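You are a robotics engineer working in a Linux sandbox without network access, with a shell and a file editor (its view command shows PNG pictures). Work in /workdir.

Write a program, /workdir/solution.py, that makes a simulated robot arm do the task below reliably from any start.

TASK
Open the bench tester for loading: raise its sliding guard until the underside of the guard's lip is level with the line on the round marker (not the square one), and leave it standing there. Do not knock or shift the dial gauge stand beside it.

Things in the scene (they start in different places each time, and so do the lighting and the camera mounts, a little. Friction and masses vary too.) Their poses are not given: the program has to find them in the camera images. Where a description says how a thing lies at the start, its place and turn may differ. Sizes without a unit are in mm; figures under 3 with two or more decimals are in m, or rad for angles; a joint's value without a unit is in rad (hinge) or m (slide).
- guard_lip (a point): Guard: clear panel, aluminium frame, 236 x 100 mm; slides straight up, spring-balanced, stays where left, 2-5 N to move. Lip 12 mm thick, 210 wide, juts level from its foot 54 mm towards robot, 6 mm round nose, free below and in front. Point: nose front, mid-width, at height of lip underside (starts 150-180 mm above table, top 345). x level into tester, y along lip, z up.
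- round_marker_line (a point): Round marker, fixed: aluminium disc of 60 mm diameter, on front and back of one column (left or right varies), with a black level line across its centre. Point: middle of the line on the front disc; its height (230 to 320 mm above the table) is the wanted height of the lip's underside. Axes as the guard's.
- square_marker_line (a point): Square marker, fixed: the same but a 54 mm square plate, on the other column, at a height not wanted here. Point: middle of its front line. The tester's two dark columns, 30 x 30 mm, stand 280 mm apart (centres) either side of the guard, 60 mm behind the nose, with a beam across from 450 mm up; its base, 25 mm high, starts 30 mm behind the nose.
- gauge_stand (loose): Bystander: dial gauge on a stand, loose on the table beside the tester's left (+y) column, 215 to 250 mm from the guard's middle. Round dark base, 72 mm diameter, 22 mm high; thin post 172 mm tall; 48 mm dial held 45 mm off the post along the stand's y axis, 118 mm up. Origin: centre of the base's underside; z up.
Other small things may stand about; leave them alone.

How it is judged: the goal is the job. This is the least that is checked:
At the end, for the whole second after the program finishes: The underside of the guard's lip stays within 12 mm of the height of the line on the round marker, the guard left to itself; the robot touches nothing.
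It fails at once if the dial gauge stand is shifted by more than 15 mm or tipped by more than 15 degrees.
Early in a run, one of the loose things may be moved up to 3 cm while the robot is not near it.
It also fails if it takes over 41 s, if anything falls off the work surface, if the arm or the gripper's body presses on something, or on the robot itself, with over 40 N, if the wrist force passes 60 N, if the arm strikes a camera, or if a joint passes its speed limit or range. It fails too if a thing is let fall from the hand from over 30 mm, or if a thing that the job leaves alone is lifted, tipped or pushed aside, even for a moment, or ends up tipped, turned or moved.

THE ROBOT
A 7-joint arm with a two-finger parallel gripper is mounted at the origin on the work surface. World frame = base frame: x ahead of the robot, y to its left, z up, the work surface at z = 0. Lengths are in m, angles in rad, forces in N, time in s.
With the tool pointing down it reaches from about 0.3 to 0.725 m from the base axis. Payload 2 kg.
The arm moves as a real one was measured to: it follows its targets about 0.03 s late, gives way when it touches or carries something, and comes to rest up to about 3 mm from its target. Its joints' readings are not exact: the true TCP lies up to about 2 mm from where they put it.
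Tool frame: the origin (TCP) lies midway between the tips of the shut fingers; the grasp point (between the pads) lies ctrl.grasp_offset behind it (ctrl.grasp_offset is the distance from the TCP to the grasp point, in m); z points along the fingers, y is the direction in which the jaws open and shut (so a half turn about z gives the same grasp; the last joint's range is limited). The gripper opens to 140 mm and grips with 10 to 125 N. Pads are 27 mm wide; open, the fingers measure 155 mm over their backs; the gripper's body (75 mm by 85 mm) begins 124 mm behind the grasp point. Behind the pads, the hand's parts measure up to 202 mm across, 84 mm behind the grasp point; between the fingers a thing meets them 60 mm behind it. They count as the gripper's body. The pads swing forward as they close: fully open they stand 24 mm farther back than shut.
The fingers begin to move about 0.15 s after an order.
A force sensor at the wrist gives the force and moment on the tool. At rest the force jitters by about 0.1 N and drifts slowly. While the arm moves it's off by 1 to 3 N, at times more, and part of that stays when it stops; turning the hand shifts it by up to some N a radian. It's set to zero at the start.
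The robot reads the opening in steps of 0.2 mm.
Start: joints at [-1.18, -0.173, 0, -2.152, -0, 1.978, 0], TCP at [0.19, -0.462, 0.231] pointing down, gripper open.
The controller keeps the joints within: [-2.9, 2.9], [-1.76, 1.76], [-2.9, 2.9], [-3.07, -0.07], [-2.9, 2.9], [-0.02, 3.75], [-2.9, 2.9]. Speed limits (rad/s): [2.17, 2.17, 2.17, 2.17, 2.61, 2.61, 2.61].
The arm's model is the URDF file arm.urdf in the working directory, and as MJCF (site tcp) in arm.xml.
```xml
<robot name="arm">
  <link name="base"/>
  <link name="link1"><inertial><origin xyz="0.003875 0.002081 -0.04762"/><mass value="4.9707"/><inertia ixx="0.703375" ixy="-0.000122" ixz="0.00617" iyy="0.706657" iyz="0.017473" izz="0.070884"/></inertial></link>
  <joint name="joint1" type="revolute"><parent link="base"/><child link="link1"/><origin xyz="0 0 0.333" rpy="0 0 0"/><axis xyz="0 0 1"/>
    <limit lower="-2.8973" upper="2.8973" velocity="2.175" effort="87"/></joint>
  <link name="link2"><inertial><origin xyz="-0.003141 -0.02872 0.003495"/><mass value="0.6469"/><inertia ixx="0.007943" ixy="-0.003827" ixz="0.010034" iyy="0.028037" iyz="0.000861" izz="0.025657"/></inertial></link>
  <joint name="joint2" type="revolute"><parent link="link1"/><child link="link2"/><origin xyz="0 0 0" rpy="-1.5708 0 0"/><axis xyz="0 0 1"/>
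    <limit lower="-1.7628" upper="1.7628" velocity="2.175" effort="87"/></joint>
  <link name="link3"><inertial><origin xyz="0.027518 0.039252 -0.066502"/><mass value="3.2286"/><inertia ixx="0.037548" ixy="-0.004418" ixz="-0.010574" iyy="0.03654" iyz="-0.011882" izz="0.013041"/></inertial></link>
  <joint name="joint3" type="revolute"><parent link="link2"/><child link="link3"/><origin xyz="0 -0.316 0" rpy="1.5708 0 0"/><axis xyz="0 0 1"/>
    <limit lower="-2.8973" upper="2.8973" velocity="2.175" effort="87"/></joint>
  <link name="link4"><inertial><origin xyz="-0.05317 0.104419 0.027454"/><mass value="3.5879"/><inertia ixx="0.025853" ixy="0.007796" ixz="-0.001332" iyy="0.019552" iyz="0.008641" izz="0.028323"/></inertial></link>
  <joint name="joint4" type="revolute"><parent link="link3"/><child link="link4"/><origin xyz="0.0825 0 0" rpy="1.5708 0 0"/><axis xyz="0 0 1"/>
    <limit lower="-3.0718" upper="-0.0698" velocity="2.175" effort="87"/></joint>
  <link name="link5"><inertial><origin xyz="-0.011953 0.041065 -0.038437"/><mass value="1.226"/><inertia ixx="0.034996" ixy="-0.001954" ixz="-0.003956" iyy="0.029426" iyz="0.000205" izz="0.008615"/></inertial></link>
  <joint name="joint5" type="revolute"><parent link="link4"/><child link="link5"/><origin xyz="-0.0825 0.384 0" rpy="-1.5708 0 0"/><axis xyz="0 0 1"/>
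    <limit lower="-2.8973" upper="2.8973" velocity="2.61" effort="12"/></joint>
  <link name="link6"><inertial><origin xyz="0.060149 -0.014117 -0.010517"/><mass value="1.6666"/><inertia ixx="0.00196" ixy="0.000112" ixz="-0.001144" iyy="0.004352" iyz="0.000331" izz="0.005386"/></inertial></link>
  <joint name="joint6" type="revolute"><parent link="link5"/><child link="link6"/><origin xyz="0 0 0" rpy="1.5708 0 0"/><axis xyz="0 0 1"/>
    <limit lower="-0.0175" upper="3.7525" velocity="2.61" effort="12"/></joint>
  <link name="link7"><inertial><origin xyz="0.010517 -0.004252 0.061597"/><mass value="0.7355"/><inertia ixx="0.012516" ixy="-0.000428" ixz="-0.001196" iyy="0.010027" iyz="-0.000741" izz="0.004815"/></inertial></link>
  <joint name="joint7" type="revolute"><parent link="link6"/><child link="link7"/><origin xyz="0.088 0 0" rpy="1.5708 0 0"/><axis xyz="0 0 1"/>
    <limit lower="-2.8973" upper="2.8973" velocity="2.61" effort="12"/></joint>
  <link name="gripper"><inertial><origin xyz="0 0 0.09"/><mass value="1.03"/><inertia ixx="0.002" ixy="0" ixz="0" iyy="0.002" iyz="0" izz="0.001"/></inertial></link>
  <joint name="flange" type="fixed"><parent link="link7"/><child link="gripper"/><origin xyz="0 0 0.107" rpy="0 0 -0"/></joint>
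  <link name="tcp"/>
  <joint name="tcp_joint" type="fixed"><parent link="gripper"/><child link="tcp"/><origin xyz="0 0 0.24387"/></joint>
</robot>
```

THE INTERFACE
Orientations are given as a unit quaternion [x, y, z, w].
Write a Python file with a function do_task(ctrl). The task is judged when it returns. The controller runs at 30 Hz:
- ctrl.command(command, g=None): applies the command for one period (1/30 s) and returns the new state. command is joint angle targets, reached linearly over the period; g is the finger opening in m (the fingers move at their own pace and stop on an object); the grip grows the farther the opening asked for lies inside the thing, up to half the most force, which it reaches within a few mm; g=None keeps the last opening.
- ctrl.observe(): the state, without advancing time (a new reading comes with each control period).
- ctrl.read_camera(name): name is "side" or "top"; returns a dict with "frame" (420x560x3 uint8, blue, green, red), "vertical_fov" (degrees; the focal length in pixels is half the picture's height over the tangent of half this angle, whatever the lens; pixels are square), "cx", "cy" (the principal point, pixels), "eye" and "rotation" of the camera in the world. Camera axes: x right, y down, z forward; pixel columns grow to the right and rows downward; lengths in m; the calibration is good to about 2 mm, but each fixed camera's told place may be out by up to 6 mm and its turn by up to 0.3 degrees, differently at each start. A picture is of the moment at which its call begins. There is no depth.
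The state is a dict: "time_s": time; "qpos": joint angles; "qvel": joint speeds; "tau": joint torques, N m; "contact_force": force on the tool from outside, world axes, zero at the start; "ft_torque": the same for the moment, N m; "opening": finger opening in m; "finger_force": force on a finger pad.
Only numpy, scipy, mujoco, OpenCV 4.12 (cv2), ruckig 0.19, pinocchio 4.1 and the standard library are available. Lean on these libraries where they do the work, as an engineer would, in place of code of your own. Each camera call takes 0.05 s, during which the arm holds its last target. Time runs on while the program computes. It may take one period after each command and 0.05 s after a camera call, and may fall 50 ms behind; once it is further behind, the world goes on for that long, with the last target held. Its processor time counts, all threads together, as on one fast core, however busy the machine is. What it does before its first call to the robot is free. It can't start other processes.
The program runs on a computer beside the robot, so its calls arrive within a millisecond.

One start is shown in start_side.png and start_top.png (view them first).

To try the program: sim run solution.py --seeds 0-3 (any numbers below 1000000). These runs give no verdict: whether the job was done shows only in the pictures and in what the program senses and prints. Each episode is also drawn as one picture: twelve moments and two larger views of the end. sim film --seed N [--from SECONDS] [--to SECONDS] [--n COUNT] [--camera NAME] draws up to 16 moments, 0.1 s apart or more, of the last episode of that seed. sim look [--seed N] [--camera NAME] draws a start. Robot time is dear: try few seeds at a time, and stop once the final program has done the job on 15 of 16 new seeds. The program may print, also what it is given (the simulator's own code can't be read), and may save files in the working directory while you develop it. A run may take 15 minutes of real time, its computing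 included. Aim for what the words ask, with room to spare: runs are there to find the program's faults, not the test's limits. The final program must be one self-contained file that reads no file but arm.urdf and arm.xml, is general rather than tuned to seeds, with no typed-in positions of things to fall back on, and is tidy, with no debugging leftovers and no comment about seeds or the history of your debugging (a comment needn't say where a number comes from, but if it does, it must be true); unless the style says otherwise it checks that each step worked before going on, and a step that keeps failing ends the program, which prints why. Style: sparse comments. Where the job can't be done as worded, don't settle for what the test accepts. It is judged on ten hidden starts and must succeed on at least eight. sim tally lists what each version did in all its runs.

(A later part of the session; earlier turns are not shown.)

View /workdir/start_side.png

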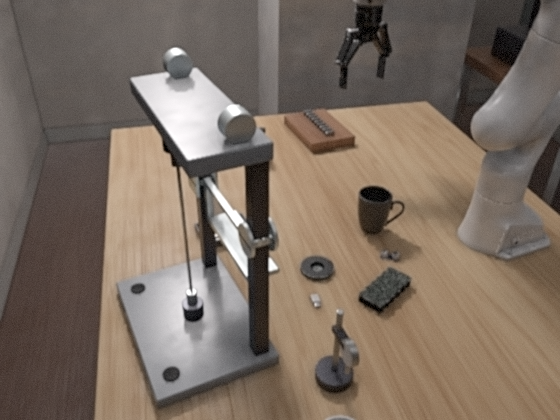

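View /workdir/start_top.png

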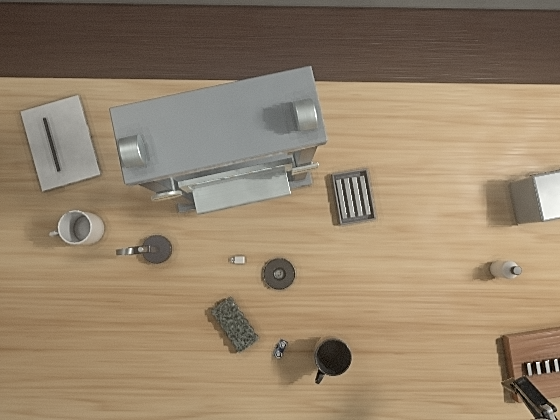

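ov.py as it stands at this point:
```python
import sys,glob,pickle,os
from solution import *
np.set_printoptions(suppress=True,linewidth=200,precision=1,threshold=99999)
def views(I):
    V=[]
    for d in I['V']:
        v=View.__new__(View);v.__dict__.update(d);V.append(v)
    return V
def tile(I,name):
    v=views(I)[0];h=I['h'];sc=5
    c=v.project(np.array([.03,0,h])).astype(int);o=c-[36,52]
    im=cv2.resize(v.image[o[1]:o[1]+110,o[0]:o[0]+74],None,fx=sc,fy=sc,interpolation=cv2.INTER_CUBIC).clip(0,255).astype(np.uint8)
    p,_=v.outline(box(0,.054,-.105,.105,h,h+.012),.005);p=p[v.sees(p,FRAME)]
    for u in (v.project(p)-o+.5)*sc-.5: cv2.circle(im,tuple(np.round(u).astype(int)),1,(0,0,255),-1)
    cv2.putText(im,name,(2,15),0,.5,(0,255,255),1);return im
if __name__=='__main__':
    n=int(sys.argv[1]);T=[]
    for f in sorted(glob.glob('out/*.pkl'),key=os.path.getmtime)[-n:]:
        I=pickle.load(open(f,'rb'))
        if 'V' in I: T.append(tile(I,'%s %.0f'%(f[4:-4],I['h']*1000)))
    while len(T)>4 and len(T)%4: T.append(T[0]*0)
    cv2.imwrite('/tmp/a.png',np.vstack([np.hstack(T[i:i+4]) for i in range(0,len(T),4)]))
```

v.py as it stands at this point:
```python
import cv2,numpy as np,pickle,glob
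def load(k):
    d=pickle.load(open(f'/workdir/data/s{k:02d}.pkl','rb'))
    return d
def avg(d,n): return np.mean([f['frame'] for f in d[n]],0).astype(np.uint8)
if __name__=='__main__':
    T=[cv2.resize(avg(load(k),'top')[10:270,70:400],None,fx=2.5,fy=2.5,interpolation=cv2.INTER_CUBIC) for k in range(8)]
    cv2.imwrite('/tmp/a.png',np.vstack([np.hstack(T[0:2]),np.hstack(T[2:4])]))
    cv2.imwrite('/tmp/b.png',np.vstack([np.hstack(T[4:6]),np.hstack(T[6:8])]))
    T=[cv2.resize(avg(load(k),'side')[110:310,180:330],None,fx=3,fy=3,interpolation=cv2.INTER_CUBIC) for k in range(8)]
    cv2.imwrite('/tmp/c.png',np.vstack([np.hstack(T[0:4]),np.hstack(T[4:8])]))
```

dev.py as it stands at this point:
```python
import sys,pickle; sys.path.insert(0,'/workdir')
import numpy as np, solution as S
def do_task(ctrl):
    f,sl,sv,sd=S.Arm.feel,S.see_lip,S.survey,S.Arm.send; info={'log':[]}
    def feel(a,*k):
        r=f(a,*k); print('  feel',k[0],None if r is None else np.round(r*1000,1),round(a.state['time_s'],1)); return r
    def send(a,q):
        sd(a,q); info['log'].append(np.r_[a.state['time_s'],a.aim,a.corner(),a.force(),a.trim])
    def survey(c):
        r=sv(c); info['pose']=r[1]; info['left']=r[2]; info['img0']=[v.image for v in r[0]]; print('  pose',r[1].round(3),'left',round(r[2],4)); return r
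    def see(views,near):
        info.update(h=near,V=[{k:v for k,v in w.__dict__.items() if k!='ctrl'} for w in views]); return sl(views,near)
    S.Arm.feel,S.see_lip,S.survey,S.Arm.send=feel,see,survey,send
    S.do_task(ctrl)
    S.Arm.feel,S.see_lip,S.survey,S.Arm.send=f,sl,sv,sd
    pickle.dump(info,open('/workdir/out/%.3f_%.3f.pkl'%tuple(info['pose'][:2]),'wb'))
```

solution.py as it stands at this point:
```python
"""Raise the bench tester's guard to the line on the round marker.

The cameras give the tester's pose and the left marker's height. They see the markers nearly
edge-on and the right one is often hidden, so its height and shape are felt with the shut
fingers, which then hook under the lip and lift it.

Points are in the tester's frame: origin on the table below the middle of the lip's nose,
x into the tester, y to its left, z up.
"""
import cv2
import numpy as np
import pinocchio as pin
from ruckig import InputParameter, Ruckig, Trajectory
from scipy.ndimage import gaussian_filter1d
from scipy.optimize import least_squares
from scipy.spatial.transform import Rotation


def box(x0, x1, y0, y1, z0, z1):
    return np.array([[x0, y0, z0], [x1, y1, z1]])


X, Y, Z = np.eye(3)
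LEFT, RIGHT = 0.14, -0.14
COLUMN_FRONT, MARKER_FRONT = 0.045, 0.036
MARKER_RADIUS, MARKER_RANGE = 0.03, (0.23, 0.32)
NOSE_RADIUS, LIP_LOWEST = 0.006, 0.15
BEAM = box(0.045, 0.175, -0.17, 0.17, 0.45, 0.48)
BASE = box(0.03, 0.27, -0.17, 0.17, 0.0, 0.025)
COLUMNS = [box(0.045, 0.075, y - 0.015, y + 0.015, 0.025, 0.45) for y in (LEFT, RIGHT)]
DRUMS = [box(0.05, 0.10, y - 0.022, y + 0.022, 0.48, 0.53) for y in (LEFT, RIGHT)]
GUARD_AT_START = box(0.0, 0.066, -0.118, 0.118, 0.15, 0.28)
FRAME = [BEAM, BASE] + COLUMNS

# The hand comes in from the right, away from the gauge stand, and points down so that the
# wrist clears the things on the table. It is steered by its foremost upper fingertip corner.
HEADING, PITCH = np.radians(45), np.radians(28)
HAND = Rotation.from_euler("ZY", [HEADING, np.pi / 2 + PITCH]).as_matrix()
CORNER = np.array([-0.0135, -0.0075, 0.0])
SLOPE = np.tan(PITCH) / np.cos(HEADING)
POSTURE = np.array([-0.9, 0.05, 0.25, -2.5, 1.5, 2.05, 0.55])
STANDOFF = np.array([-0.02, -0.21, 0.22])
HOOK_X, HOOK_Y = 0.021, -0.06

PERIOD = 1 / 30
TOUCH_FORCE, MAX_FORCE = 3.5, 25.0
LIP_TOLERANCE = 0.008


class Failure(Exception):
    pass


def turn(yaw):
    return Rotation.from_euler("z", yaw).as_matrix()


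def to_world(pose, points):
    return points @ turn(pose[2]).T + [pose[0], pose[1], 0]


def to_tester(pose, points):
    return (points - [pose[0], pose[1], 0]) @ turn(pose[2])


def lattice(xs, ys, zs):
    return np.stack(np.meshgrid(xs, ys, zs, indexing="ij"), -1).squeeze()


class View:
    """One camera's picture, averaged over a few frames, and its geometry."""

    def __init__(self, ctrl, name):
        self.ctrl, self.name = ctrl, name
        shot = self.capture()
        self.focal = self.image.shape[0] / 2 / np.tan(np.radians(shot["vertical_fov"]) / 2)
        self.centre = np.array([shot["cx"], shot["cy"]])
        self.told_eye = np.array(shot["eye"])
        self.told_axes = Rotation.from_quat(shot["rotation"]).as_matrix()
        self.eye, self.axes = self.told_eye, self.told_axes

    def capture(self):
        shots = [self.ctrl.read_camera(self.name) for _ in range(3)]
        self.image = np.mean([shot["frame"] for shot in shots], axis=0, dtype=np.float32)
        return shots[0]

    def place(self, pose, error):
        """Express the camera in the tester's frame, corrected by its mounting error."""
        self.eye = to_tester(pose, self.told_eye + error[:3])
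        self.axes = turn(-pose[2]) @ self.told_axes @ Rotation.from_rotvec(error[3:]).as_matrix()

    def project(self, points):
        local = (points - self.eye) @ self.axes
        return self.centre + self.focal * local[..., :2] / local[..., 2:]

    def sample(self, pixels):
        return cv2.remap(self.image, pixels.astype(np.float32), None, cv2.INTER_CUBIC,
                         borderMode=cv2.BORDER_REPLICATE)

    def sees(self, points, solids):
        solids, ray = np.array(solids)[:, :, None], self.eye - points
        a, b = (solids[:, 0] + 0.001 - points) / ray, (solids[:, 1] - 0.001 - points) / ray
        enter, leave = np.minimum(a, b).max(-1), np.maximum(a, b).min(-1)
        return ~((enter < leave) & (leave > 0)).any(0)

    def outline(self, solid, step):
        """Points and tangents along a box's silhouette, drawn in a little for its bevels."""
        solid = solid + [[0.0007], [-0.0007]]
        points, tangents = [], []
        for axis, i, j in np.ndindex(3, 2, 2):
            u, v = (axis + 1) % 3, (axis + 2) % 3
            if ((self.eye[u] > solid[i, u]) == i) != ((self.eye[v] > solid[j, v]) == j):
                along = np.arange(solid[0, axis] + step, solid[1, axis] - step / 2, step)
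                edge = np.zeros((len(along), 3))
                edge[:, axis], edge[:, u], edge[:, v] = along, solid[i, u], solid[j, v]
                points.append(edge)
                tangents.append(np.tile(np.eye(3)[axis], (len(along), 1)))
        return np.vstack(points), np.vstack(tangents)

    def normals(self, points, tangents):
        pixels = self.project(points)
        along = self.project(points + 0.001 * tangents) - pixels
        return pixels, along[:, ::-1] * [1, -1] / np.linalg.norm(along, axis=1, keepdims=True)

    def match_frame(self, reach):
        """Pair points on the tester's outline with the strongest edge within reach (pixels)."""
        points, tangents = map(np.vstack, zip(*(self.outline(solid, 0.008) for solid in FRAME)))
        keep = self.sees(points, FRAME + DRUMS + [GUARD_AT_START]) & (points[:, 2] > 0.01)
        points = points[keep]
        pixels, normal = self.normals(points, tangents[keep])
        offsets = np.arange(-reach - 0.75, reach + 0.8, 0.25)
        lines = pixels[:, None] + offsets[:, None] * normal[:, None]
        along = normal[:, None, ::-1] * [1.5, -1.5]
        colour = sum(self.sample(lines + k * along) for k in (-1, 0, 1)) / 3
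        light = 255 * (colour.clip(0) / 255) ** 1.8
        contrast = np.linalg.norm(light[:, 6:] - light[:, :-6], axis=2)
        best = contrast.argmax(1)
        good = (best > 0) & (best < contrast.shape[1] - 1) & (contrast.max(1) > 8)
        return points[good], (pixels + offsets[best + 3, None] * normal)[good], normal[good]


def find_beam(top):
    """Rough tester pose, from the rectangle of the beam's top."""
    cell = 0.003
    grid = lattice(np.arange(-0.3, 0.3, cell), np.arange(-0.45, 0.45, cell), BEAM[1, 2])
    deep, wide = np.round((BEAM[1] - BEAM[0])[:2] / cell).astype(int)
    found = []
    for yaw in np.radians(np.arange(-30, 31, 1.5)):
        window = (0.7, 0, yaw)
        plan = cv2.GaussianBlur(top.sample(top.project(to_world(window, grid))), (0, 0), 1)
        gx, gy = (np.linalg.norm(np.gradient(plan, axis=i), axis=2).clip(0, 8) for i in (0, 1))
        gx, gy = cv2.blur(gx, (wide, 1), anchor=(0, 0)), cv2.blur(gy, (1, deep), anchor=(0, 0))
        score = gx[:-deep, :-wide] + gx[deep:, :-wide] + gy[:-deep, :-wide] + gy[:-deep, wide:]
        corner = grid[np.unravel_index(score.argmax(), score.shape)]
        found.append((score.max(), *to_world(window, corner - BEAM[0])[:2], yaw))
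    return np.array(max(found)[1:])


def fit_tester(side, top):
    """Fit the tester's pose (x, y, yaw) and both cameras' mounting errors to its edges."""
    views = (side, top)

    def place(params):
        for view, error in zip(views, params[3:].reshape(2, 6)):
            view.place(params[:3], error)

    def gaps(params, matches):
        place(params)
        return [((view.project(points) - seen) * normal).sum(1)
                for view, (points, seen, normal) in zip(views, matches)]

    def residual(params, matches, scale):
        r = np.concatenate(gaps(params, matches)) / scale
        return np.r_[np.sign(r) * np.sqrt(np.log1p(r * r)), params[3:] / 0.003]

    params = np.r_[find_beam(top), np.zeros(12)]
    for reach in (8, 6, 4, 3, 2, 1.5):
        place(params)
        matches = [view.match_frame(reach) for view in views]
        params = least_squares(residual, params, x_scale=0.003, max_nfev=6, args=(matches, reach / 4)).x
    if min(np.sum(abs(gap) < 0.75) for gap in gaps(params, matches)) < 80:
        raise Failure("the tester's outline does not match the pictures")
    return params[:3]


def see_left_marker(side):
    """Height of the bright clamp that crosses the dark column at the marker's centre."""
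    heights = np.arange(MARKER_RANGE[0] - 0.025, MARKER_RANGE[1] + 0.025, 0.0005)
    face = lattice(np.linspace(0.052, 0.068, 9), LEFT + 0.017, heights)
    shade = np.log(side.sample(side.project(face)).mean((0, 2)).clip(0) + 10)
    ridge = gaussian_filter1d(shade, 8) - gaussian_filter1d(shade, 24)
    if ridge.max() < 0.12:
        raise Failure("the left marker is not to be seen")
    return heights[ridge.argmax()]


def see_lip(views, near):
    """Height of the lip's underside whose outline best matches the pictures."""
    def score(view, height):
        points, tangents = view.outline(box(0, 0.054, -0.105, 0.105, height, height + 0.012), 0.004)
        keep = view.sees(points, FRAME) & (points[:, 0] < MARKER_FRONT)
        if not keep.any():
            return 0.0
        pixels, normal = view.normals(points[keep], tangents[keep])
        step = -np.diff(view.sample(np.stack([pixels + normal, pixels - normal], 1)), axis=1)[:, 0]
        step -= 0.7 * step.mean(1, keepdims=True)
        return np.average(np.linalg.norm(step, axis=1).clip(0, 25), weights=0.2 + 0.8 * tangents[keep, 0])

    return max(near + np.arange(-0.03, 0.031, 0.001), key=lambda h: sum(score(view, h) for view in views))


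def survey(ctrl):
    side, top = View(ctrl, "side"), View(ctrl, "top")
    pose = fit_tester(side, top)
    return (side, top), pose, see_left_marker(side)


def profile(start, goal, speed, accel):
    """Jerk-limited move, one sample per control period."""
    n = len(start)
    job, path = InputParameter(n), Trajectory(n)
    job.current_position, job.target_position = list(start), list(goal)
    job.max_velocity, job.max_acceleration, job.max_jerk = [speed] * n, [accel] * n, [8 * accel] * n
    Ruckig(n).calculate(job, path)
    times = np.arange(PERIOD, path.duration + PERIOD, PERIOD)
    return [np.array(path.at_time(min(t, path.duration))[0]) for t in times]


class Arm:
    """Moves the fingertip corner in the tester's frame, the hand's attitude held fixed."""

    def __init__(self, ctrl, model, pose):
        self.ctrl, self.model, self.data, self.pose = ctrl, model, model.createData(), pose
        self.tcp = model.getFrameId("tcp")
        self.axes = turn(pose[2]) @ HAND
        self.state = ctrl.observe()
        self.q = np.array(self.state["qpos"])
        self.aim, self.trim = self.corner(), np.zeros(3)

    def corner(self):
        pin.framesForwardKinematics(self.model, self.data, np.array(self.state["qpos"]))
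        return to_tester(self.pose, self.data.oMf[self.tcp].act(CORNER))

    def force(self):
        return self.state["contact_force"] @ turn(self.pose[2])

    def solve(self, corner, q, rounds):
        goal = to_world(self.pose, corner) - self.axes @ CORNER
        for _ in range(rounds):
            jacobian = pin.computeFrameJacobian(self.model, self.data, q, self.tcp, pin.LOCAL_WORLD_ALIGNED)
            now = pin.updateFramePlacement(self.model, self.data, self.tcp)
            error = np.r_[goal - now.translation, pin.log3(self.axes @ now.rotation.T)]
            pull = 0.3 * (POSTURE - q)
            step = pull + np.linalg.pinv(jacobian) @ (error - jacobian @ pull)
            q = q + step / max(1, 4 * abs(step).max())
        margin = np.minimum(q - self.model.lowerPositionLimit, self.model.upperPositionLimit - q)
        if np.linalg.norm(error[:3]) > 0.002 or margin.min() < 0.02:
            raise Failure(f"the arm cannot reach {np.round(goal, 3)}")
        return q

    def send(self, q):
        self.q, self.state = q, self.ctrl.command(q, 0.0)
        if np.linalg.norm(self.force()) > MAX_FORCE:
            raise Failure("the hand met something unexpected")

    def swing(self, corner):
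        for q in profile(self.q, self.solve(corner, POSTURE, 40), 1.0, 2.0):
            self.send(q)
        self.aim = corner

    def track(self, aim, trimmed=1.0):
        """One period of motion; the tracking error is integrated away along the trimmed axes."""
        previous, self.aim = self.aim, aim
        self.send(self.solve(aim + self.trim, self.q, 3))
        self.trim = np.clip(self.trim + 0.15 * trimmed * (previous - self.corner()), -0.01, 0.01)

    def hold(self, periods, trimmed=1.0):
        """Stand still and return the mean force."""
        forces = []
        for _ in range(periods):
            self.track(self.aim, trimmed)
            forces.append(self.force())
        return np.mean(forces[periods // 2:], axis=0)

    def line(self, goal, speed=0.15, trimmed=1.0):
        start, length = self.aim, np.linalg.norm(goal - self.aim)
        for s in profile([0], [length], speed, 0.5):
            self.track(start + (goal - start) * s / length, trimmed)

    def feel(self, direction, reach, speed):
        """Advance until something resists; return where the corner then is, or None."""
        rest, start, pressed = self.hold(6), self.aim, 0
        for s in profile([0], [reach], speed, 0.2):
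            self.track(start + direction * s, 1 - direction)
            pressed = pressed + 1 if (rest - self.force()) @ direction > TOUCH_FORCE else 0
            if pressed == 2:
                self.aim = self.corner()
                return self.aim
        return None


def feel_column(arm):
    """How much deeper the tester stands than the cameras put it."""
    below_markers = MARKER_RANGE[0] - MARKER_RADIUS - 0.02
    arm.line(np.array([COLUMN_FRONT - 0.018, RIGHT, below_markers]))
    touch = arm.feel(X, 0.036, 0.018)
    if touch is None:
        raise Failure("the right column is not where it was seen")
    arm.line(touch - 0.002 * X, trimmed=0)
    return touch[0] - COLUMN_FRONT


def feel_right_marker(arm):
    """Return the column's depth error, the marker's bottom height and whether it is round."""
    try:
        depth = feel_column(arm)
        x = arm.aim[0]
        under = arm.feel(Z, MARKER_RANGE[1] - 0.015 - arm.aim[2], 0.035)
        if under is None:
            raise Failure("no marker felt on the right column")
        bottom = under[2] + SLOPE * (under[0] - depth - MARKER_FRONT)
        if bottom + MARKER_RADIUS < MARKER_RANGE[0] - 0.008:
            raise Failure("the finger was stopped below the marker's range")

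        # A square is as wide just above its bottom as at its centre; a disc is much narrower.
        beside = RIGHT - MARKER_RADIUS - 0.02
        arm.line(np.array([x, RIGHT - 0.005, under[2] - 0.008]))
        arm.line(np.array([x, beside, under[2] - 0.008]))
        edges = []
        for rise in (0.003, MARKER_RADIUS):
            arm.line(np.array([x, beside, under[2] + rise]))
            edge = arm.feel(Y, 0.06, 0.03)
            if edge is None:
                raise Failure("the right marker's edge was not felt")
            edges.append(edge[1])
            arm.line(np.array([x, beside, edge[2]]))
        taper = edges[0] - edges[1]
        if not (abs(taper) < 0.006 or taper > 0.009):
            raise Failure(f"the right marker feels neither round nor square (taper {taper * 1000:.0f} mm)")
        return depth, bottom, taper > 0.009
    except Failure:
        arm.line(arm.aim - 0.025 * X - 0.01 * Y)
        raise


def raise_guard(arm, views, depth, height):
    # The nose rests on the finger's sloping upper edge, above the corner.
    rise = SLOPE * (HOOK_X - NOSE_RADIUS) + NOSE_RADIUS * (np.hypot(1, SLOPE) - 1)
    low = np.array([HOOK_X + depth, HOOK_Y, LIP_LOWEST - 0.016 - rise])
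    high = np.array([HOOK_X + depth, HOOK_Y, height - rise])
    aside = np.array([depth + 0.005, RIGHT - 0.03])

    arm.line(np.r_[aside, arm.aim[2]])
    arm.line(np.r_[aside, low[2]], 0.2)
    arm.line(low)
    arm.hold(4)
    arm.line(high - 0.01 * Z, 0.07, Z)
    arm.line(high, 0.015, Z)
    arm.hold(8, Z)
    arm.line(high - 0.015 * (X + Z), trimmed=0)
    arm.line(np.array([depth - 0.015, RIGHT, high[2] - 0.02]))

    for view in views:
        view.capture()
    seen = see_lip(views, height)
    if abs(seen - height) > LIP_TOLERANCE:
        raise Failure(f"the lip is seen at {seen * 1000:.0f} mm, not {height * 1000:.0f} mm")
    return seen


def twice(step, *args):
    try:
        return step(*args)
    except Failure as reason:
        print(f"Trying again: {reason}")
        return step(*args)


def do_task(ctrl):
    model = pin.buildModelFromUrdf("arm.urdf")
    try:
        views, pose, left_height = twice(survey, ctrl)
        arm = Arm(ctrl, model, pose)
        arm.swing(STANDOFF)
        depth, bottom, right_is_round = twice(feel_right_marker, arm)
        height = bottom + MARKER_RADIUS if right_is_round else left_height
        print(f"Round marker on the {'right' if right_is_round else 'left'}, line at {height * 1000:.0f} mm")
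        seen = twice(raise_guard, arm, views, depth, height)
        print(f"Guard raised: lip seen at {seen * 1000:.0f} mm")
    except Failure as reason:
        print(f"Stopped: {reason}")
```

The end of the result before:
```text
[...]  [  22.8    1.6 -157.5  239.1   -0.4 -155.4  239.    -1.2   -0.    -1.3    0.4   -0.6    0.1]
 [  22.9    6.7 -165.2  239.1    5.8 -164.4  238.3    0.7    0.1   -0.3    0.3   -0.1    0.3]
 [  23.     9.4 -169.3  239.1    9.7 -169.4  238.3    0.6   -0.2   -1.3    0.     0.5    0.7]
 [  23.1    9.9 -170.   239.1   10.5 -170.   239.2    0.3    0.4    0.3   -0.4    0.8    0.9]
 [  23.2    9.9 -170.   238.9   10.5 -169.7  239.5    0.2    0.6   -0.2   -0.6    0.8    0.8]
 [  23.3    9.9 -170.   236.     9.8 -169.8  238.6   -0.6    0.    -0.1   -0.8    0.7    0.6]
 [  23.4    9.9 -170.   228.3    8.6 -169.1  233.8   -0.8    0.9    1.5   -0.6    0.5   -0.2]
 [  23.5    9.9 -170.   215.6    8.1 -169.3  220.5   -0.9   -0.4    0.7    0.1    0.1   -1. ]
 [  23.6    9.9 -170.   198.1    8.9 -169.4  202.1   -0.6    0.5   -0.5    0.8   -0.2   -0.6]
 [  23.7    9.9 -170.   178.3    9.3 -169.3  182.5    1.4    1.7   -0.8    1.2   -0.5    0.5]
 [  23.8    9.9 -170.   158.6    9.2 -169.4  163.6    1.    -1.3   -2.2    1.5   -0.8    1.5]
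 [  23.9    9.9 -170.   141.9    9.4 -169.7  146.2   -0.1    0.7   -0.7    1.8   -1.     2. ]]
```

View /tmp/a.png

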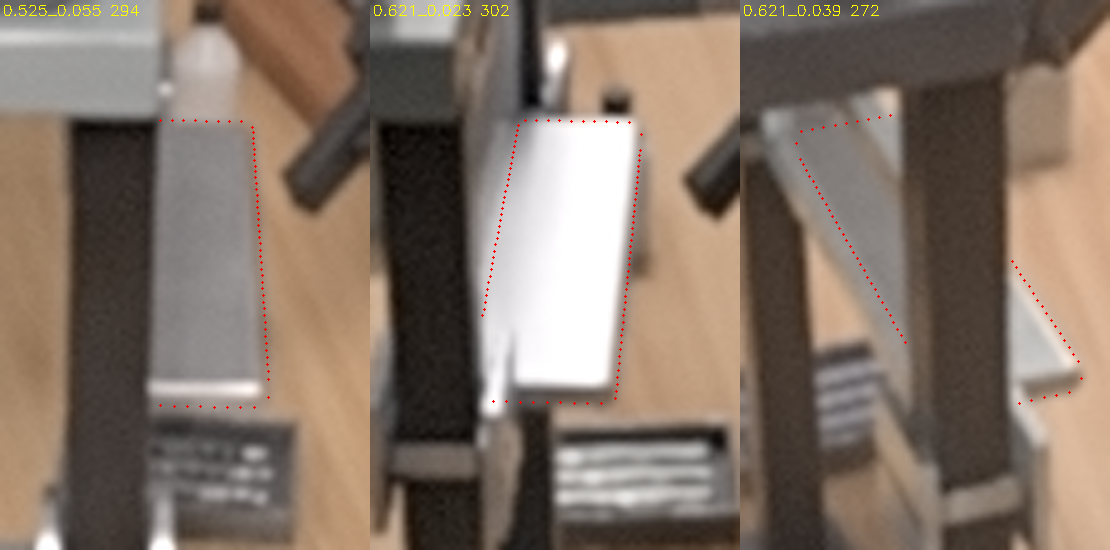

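```bash
cd /workdir; cat > t5.py <<'E'
from ov import *
from v import load
class C:
    def __init__(s,d=None): s.d=d;s.i=0
    def read_camera(s,n): s.i+=1; return s.d[n][s.i%4]
def see(views,near,wt,cap,lum):
    xs,ys=np.linspace(.004,.032,8),np.linspace(-.1,.1,30)
    E=[(lattice(xs,-.105,.012),X,1),(lattice(xs,.105,.012),X,.7),(lattice(xs,.105,0),X,1),(lattice(.0005,ys,.006),Y,.7)]
    def sc(v,h):
        s=0
        for p,t,w in E:
            p=p+h*Z;k=v.sees(p,FRAME);u,n=v.normals(p,t)
            d=v.sample(np.stack([u+n,u-n],1));d=d[:,0]-d[:,1];d-=lum*d.mean(1,keepdims=True)
            s+=w*np.mean(np.sqrt(np.linalg.norm(d,axis=1).clip(0,cap))*k)
        return s
    H=near+np.arange(-.03,.031,.001);S=np.array([sc(views[0],h)+wt*sc(views[1],h) for h in H]);b=S.argmax()
    return '%.0f (%.1f)'%(H[b]*1000,S[b]-S[abs(H-H[b])>.007].max())
if not os.path.exists('V0.pkl'):
    A=[]
    for k in range(20):
        V,p,h=survey(C(load(k)));A.append({'V':[{k:v for k,v in w.__dict__.items() if k!='ctrl'} for w in V],'h':.165})
    pickle.dump(A,open('V0.pkl','wb'))
A=pickle.load(open('V0.pkl','rb'))+[pickle.load(open(f,'rb')) for f in sorted(glob.glob('out/*.pkl'))]
for k,I in enumerate(A):
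    if 'V' in I: print(k,round(I['h']*1000),[see(views(I),I['h'],*a) for a in((0,40,.6),(.4,40,.6),(0,40,0),(.4,40,.8),(0,40,.8))])
E
python3 t5.py
```

```text
0 165 ['178 (2.4)', '178 (2.2)', '178 (2.4)', '179 (2.2)', '179 (2.5)']
1 165 ['168 (1.6)', '168 (2.0)', '168 (2.4)', '168 (1.4)', '168 (1.0)']
2 165 ['169 (0.1)', '169 (0.1)', '163 (1.3)', '167 (1.2)', '167 (1.0)']
3 165 ['165 (1.0)', '164 (1.7)', '164 (1.8)', '165 (0.7)', '165 (0.5)']
4 165 ['164 (3.3)', '164 (3.0)', '164 (4.7)', '164 (2.0)', '164 (2.4)']
5 165 ['156 (2.8)', '156 (3.0)', '156 (4.4)', '156 (1.8)', '156 (1.7)']
6 165 ['163 (0.7)', '162 (0.3)', '162 (0.5)', '162 (0.8)', '162 (0.8)']
7 165 ['163 (3.3)', '163 (3.6)', '163 (5.4)', '163 (2.7)', '164 (2.5)']
8 165 ['164 (2.1)', '164 (2.2)', '164 (2.6)', '163 (1.6)', '163 (1.3)']
9 165 ['178 (0.6)', '177 (0.2)', '170 (0.3)', '178 (0.2)', '179 (0.5)']
10 165 ['158 (0.3)', '157 (0.4)', '173 (0.5)', '157 (0.8)', '158 (0.7)']
11 165 ['158 (3.3)', '158 (3.8)', '157 (3.7)', '158 (3.1)', '158 (2.7)']
12 165 ['168 (5.2)', '168 (4.6)', '166 (4.7)', '167 (2.5)', '167 (3.0)']
13 165 ['149 (0.5)', '149 (0.7)', '150 (2.2)', '149 (0.4)', '149 (0.6)']
14 165 ['156 (1.9)', '156 (2.2)', '156 (1.9)', '156 (1.5)', '156 (1.3)']
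15 165 ['161 (5.3)', '161 (6.0)', '161 (6.2)', '161 (3.9)', '161 (3.9)']
16 165 ['172 (4.0)', '172 (4.6)', '171 (3.2)', '172 (2.6)', '172 (2.2)']
17 165 ['160 (2.2)', '160 (2.6)', '160 (2.9)', '160 (1.8)', '160 (1.6)']
18 165 ['162 (5.4)', '162 (5.9)', '162 (5.3)', '162 (4.3)', '162 (4.0)']
19 165 ['166 (4.8)', '166 (4.8)', '166 (5.8)', '164 (2.6)', '164 (2.6)']
21 294 ['290 (4.2)', '290 (4.2)', '292 (4.7)', '289 (2.5)', '289 (3.0)']
22 302 ['301 (5.0)', '301 (4.9)', '302 (5.5)', '301 (2.9)', '301 (2.9)']
23 272 ['283 (1.1)', '283 (1.3)', '281 (0.8)', '283 (0.9)', '283 (1.1)']
```

```bash
cd /workdir; cat > t6.py <<'E'
from ov import *
A=pickle.load(open('V0.pkl','rb'))
L=[pickle.load(open('out/0.621_0.039.pkl','rb')),A[8],A[9],A[10],A[2],pickle.load(open('out/0.525_0.055.pkl','rb'))]
O=[]
for I in L:
    v=views(I)[0];r=[]
    for y,dz in((.105,0),(-.105,.012)):
        G=lattice(np.arange(.06,-.02,-.0003),y,I['h']+dz+np.arange(.04,-.04,-.0003)).transpose(1,0,2)
        im=v.sample(v.project(G)).clip(0,255).astype(np.uint8);im[133,::4]=(0,0,255);im[::4,200]=(0,0,255);r.append(im)
    O.append(np.vstack(r))
cv2.imwrite('/tmp/a.png',np.hstack(O))
E
python3 t6.py
```

View /tmp/a.png

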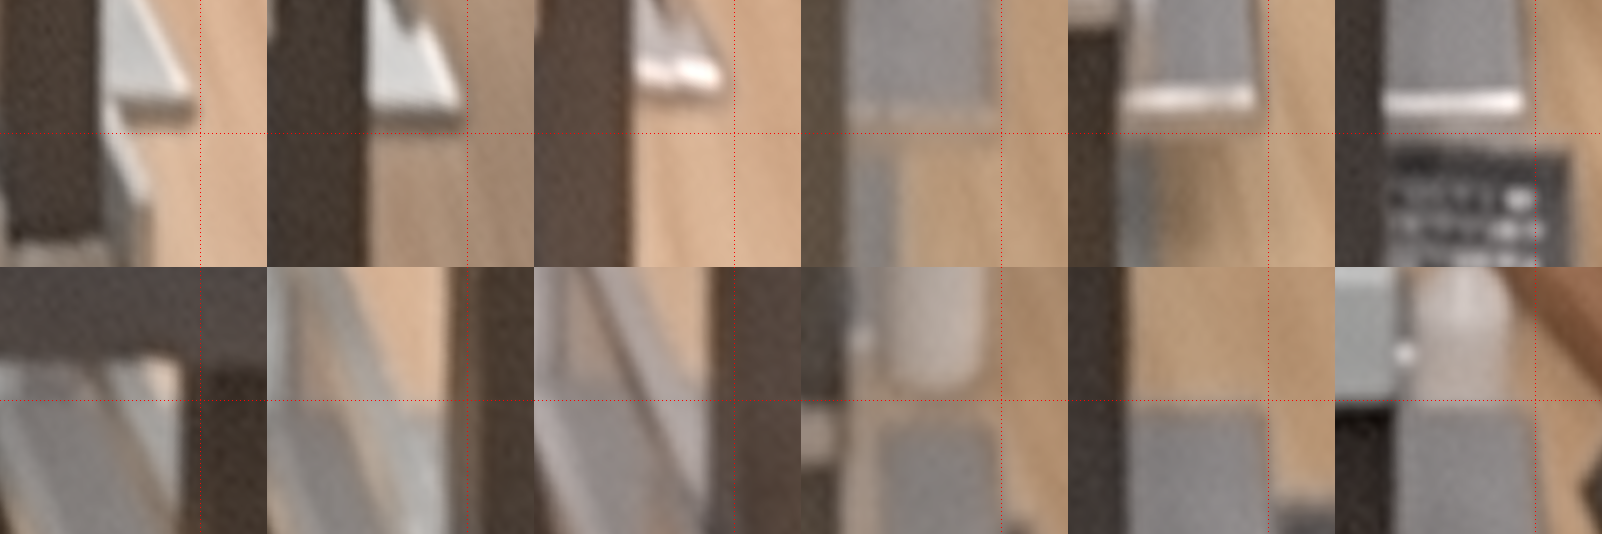

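```bash
cd /workdir; sed -i 's/k=v.sees(p,FRAME)/k=v.sees(p,[b+[[-.005],[.005]] for b in FRAME])/; s/lattice(xs,.105,.012)/lattice(xs,.105,.011)/; s/lattice(xs,.105,0)/lattice(xs,.105,.001)/;s/lattice(xs,-.105,.012)/lattice(xs,-.105,.011)/' t5.py; python3 t5.py
```

```text
0 165 ['179 (1.2)', '179 (1.0)', '179 (1.0)', '180 (1.3)', '179 (1.4)']
1 165 ['173 (0.0)', '166 (0.3)', '166 (0.5)', '166 (0.2)', '172 (0.2)']
2 165 ['169 (1.4)', '169 (1.4)', '163 (0.8)', '169 (1.1)', '169 (0.9)']
3 165 ['165 (0.1)', '164 (0.7)', '164 (0.2)', '165 (0.3)', '165 (0.0)']
4 165 ['164 (2.4)', '164 (2.3)', '164 (3.9)', '165 (1.2)', '164 (1.5)']
5 165 ['156 (1.8)', '156 (2.0)', '157 (3.8)', '157 (1.4)', '157 (1.3)']
6 165 ['162 (0.6)', '161 (0.3)', '161 (0.6)', '161 (0.7)', '161 (0.6)']
7 165 ['164 (2.7)', '163 (2.8)', '164 (5.0)', '164 (2.2)', '164 (1.8)']
8 165 ['164 (1.4)', '164 (1.4)', '165 (1.7)', '163 (1.0)', '163 (0.8)']
9 165 ['177 (0.5)', '177 (0.1)', '170 (0.4)', '178 (0.3)', '178 (0.5)']
10 165 ['159 (0.3)', '157 (0.6)', '172 (0.8)', '158 (1.0)', '159 (0.8)']
11 165 ['158 (2.9)', '158 (3.2)', '158 (3.4)', '158 (2.5)', '158 (2.1)']
12 165 ['168 (4.3)', '168 (3.7)', '166 (2.4)', '168 (2.1)', '167 (2.6)']
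13 165 ['156 (1.4)', '156 (1.3)', '155 (2.0)', '157 (0.7)', '157 (0.5)']
14 165 ['155 (1.4)', '155 (1.6)', '157 (1.6)', '155 (1.0)', '155 (0.8)']
15 165 ['161 (4.9)', '161 (5.7)', '163 (6.2)', '161 (3.8)', '161 (3.3)']
16 165 ['172 (3.4)', '172 (3.9)', '171 (2.5)', '172 (2.5)', '172 (2.2)']
17 165 ['160 (1.4)', '160 (1.7)', '161 (2.3)', '160 (1.3)', '160 (1.1)']
18 165 ['162 (5.1)', '162 (5.7)', '163 (5.3)', '162 (3.9)', '162 (3.7)']
19 165 ['165 (4.2)', '165 (4.2)', '164 (3.2)', '165 (2.4)', '165 (2.4)']
21 294 ['290 (1.5)', '290 (1.0)', '291 (2.7)', '290 (0.7)', '290 (1.3)']
22 302 ['301 (4.0)', '301 (4.0)', '301 (4.6)', '302 (3.1)', '301 (2.4)']
23 272 ['273 (3.0)', '273 (2.8)', '273 (3.0)', '273 (2.1)', '273 (2.1)']
```

```bash
cd /workdir; python3 - <<'E'
s=open('solution.py').read()
a=s.index('def see_lip');b=s.index('def survey')
s=s[:a]+'''def see_lip(side, near):
    """Height of the lip's underside at which its ends and nose best match the picture."""
    xs, ys = np.linspace(0.004, 0.032, 8), np.linspace(-0.1, 0.1, 30)
    edges = [(lattice(xs, -0.105, 0.012), X, 1.0), (lattice(xs, 0.105, 0.012), X, 0.7),
             (lattice(xs, 0.105, 0.0), X, 1.0), (lattice(0.0, ys, NOSE_RADIUS), Y, 0.7)]
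    blockers = [solid + [[-0.005], [0.005]] for solid in FRAME]

    def strength(points, tangent):
        pixels, normal = side.normals(points, tangent)
        colours = side.sample(np.stack([pixels + normal, pixels - normal]))
        step = colours[0] - colours[1]
        step -= 0.6 * step.mean(1, keepdims=True)  # favour a change of hue over a highlight
        return np.mean(np.sqrt(np.linalg.norm(step, axis=1).clip(0, 40)) * side.sees(points, blockers))

    def score(height):
        return sum(weight * strength(points + height * Z, tangent) for points, tangent, weight in edges)

    return max(near + np.arange(-0.03, 0.031, 0.001), key=score)


'''+s[b:]
s=s.replace("return (side, top), pose, see_left","return side, pose, see_left").replace("def raise_guard(arm, views,","def raise_guard(arm, side,").replace("""    for view in views:
        view.capture()
    seen = see_lip(views, height)""","""    side.capture()
    seen = see_lip(side, height)""").replace("views, pose, left_height","side, pose, left_height").replace("raise_guard, arm, views","raise_guard, arm, side")
s=s.replace("(0.003, MARKER_RADIUS)","(0.007, MARKER_RADIUS)").replace("if not (abs(taper) < 0.006 or taper > 0.009):","if not (abs(taper) < SQUARE_TAPER or taper > ROUND_TAPER):").replace("taper > 0.009","taper > ROUND_TAPER").replace("LIP_TOLERANCE = 0.008","SQUARE_TAPER, ROUND_TAPER = 0.008, 0.011\nLIP_TOLERANCE = 0.008")
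open('solution.py','w').write(s)
s=open('dev.py').read()
s=s.replace("info['img0']=[v.image for v in r[0]]; ","").replace("for w in views]","for w in [views]]")
open('dev.py','w').write(s)
E
sim run dev.py --seeds 2,3,17,18; python3 ov.py 4
```

View /tmp/a.png

```text
seed 2: ran (22.81 s, 0.33 s of it while the program computed)
  peaks (forces smoothed over 0.04 s; joint_speed as a share of its limit): {'wrist_N': 5.81, 'joint_speed': 0.39}
  printed:
      pose [ 0.525  0.055 -0.202] left 0.247
      feel [1. 0. 0.] [  42.4 -140.1  179.7] 4.9
      feel [0. 0. 1.] [  39.3 -140.2  259.1] 8.0
      feel [0. 1. 0.] [  40.5 -172.4  265.9] 10.8
      feel [0. 1. 0.] [  40.4 -172.6  288.9] 13.0
    Round marker on the left, line at 247 mm
    Guard raised: lip seen at 243 mm
seed 3: ran (21.69 s, 0.24 s of it while the program computed)
  peaks (forces smoothed over 0.04 s; joint_speed as a share of its limit): {'wrist_N': 5.21, 'joint_speed': 0.39}
  printed:
      pose [ 0.474 -0.027  0.038] left 0.2725
      feel [1. 0. 0.] [  52.4 -140.1  179.9] 5.1
      feel [0. 0. 1.] [  49.1 -140.   210.2] 6.8
      feel [0. 1. 0.] [  50.2 -173.3  217.1] 9.5
      feel [0. 1. 0.] [  50.3 -173.1  240. ] 11.8
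    Round marker on the left, line at 273 mm
    Guard raised: lip seen at 272 mm
seed 17: ran (23.61 s, 0.33 s of it while the program computed)
  peaks (forces smoothed over 0.04 s; joint_speed as a share of its limit): {'wrist_N': 5.45, 'joint_speed': 0.39}
  printed:
      pose [ 0.597  0.038 -0.067] left 0.2315
      feel [1. 0. 0.] [  51.8 -140.1  179.9] 5.4
      feel [0. 0. 1.] [  49.1 -140.1  236.4] 7.8
      feel [0. 1. 0.] [  49.4 -154.3  241.9] 11.2
      feel [0. 1. 0.] [  49.6 -172.7  266.2] 13.6
    Round marker on the right, line at 271 mm
    Guard raised: lip seen at 268 mm
seed 18: ran (22.31 s, 0.36 s of it while the program computed)
  peaks (forces smoothed over 0.04 s; joint_speed as a share of its limit): {'wrist_N': 7.2, 'joint_speed': 0.38}
  printed:
      pose [ 0.576  0.156 -0.21 ] left 0.287
      feel [1. 0. 0.] [  48.1 -139.9  179.8] 5.6
      feel [0. 0. 1.] [  44.5 -140.   211.5] 7.2
      feel [0. 1. 0.] [  46.3 -172.9  218.6] 10.0
      feel [0. 1. 0.] [  46.2 -172.9  241.4] 12.2
    Round marker on the left, line at 287 mm
    Guard raised: lip seen at 286 mm
seed 2 drawn, picture: /workdir/pics/film_29_2.png
seed 3 drawn, picture: /workdir/pics/film_29_3.png
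seed 17 drawn, picture: /workdir/pics/film_29_17.png
seed 18 drawn, picture: /workdir/pics/film_29_18.png
4 run
```

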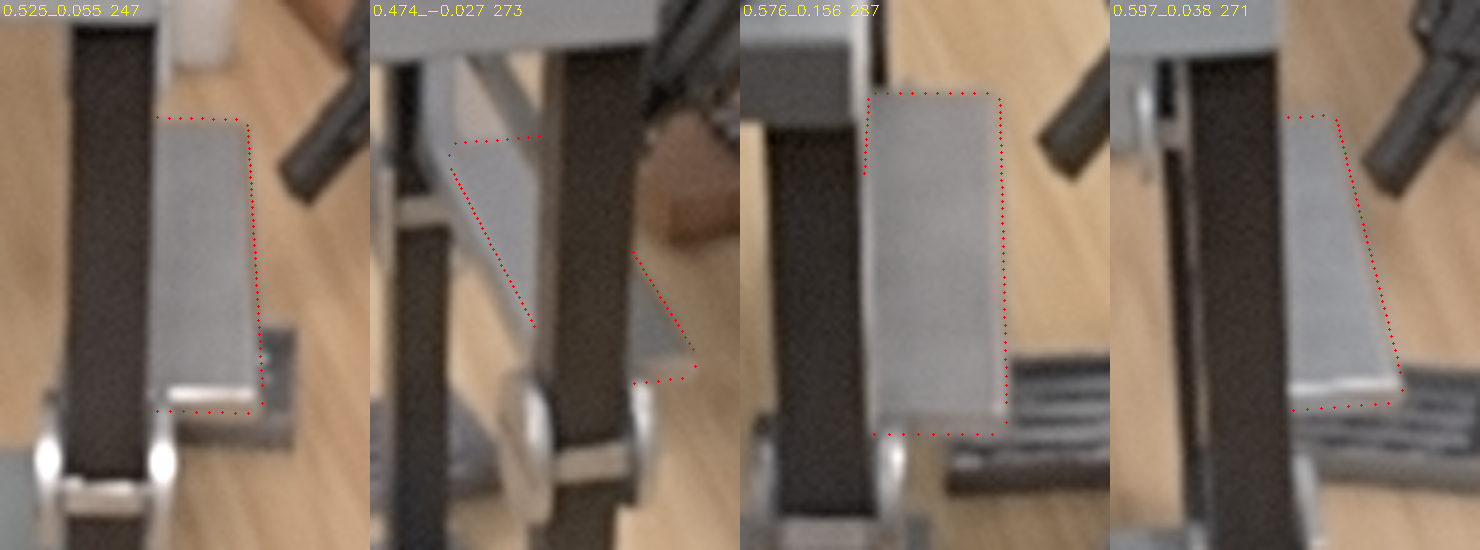

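View /workdir/pics/film_29_3.png

View /workdir/pics/film_29_18.png

```bash
cd /workdir; sed -n '/^def feel_column/,$p' solution.py
```

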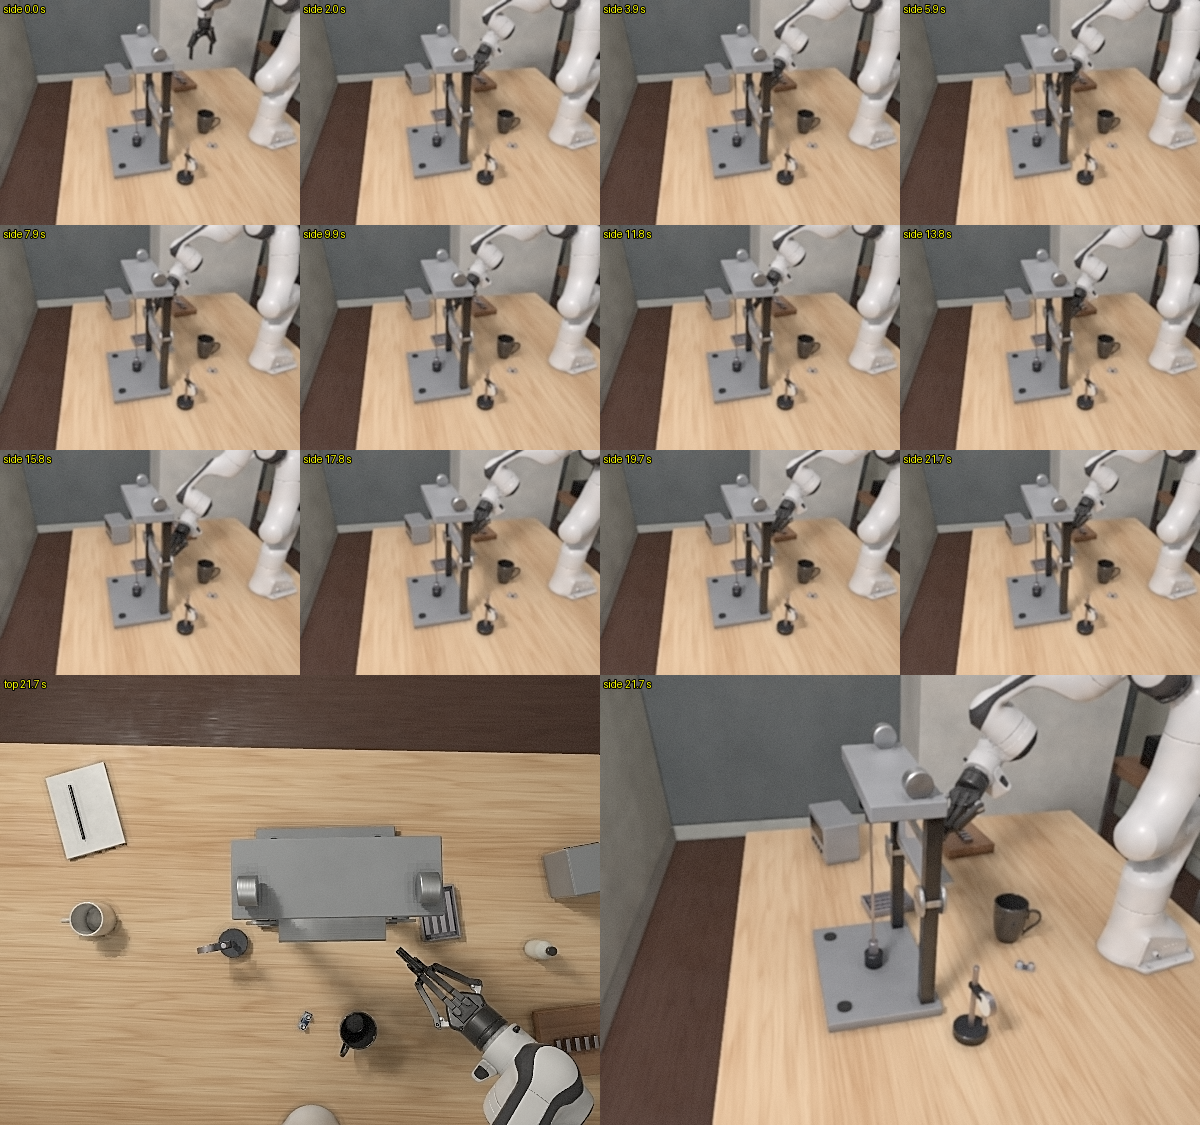

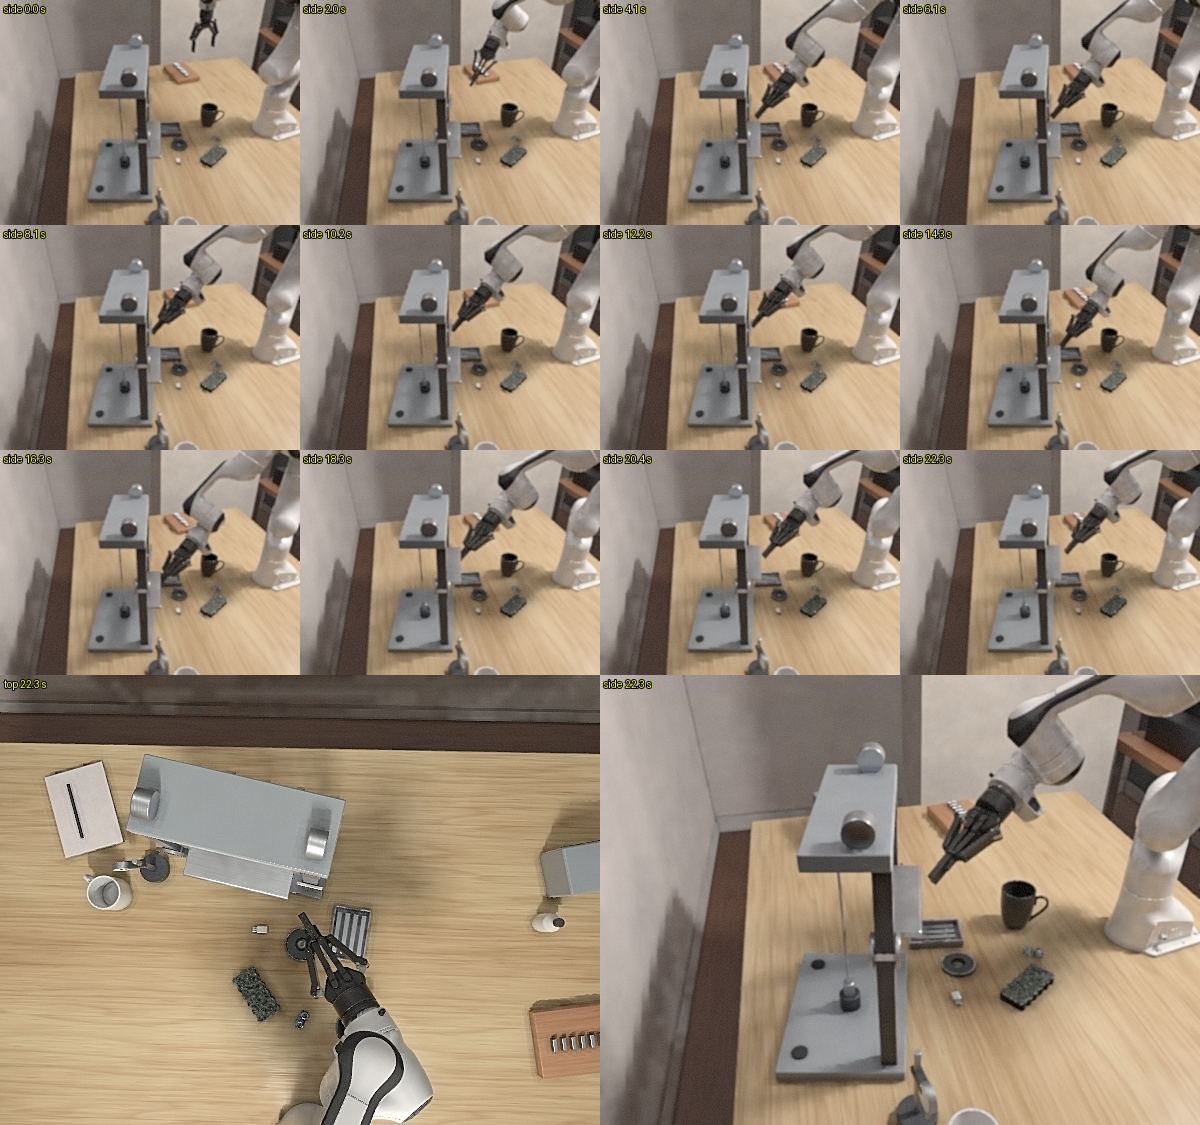

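```text
def feel_column(arm):
    """How much deeper the tester stands than the cameras put it."""
    below_markers = MARKER_RANGE[0] - MARKER_RADIUS - 0.02
    arm.line(np.array([COLUMN_FRONT - 0.018, RIGHT, below_markers]))
    touch = arm.feel(X, 0.036, 0.018)
    if touch is None:
        raise Failure("the right column is not where it was seen")
    arm.line(touch - 0.002 * X, trimmed=0)
    return touch[0] - COLUMN_FRONT


def feel_right_marker(arm):
    """Return the column's depth error, the marker's bottom height and whether it is round."""
    try:
        depth = feel_column(arm)
        x = arm.aim[0]
        under = arm.feel(Z, MARKER_RANGE[1] - 0.015 - arm.aim[2], 0.035)
        if under is None:
            raise Failure("no marker felt on the right column")
        bottom = under[2] + SLOPE * (under[0] - depth - MARKER_FRONT)
        if bottom + MARKER_RADIUS < MARKER_RANGE[0] - 0.008:
            raise Failure("the finger was stopped below the marker's range")

        # A square is as wide just above its bottom as at its centre; a disc is much narrower.
        beside = RIGHT - MARKER_RADIUS - 0.02
        arm.line(np.array([x, RIGHT - 0.005, under[2] - 0.008]))
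        arm.line(np.array([x, beside, under[2] - 0.008]))
        edges = []
        for rise in (0.007, MARKER_RADIUS):
            arm.line(np.array([x, beside, under[2] + rise]))
            edge = arm.feel(Y, 0.06, 0.03)
            if edge is None:
                raise Failure("the right marker's edge was not felt")
            edges.append(edge[1])
            arm.line(np.array([x, beside, edge[2]]))
        taper = edges[0] - edges[1]
        if not (abs(taper) < SQUARE_TAPER or taper > ROUND_TAPER):
            raise Failure(f"the right marker feels neither round nor square (taper {taper * 1000:.0f} mm)")
        return depth, bottom, taper > ROUND_TAPER
    except Failure:
        arm.line(arm.aim - 0.025 * X - 0.01 * Y)
        raise


def raise_guard(arm, side, depth, height):
    # The nose rests on the finger's sloping upper edge, above the corner.
    rise = SLOPE * (HOOK_X - NOSE_RADIUS) + NOSE_RADIUS * (np.hypot(1, SLOPE) - 1)
    low = np.array([HOOK_X + depth, HOOK_Y, LIP_LOWEST - 0.016 - rise])
    high = np.array([HOOK_X + depth, HOOK_Y, height - rise])
    aside = np.array([depth + 0.005, RIGHT - 0.03])

    arm.line(np.r_[aside, arm.aim[2]])
    arm.line(np.r_[aside, low[2]], 0.2)
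    arm.line(low)
    arm.hold(4)
    arm.line(high - 0.01 * Z, 0.07, Z)
    arm.line(high, 0.015, Z)
    arm.hold(8, Z)
    arm.line(high - 0.015 * (X + Z), trimmed=0)
    arm.line(np.array([depth - 0.015, RIGHT, high[2] - 0.02]))

    side.capture()
    seen = see_lip(side, height)
    if abs(seen - height) > LIP_TOLERANCE:
        raise Failure(f"the lip is seen at {seen * 1000:.0f} mm, not {height * 1000:.0f} mm")
    return seen


def twice(step, *args):
    try:
        return step(*args)
    except Failure as reason:
        print(f"Trying again: {reason}")
        return step(*args)


def do_task(ctrl):
    model = pin.buildModelFromUrdf("arm.urdf")
    try:
        side, pose, left_height = twice(survey, ctrl)
        arm = Arm(ctrl, model, pose)
        arm.swing(STANDOFF)
        depth, bottom, right_is_round = twice(feel_right_marker, arm)
        height = bottom + MARKER_RADIUS if right_is_round else left_height
        print(f"Round marker on the {'right' if right_is_round else 'left'}, line at {height * 1000:.0f} mm")
        seen = twice(raise_guard, arm, side, depth, height)
        print(f"Guard raised: lip seen at {seen * 1000:.0f} mm")
    except Failure as reason:
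        print(f"Stopped: {reason}")
```

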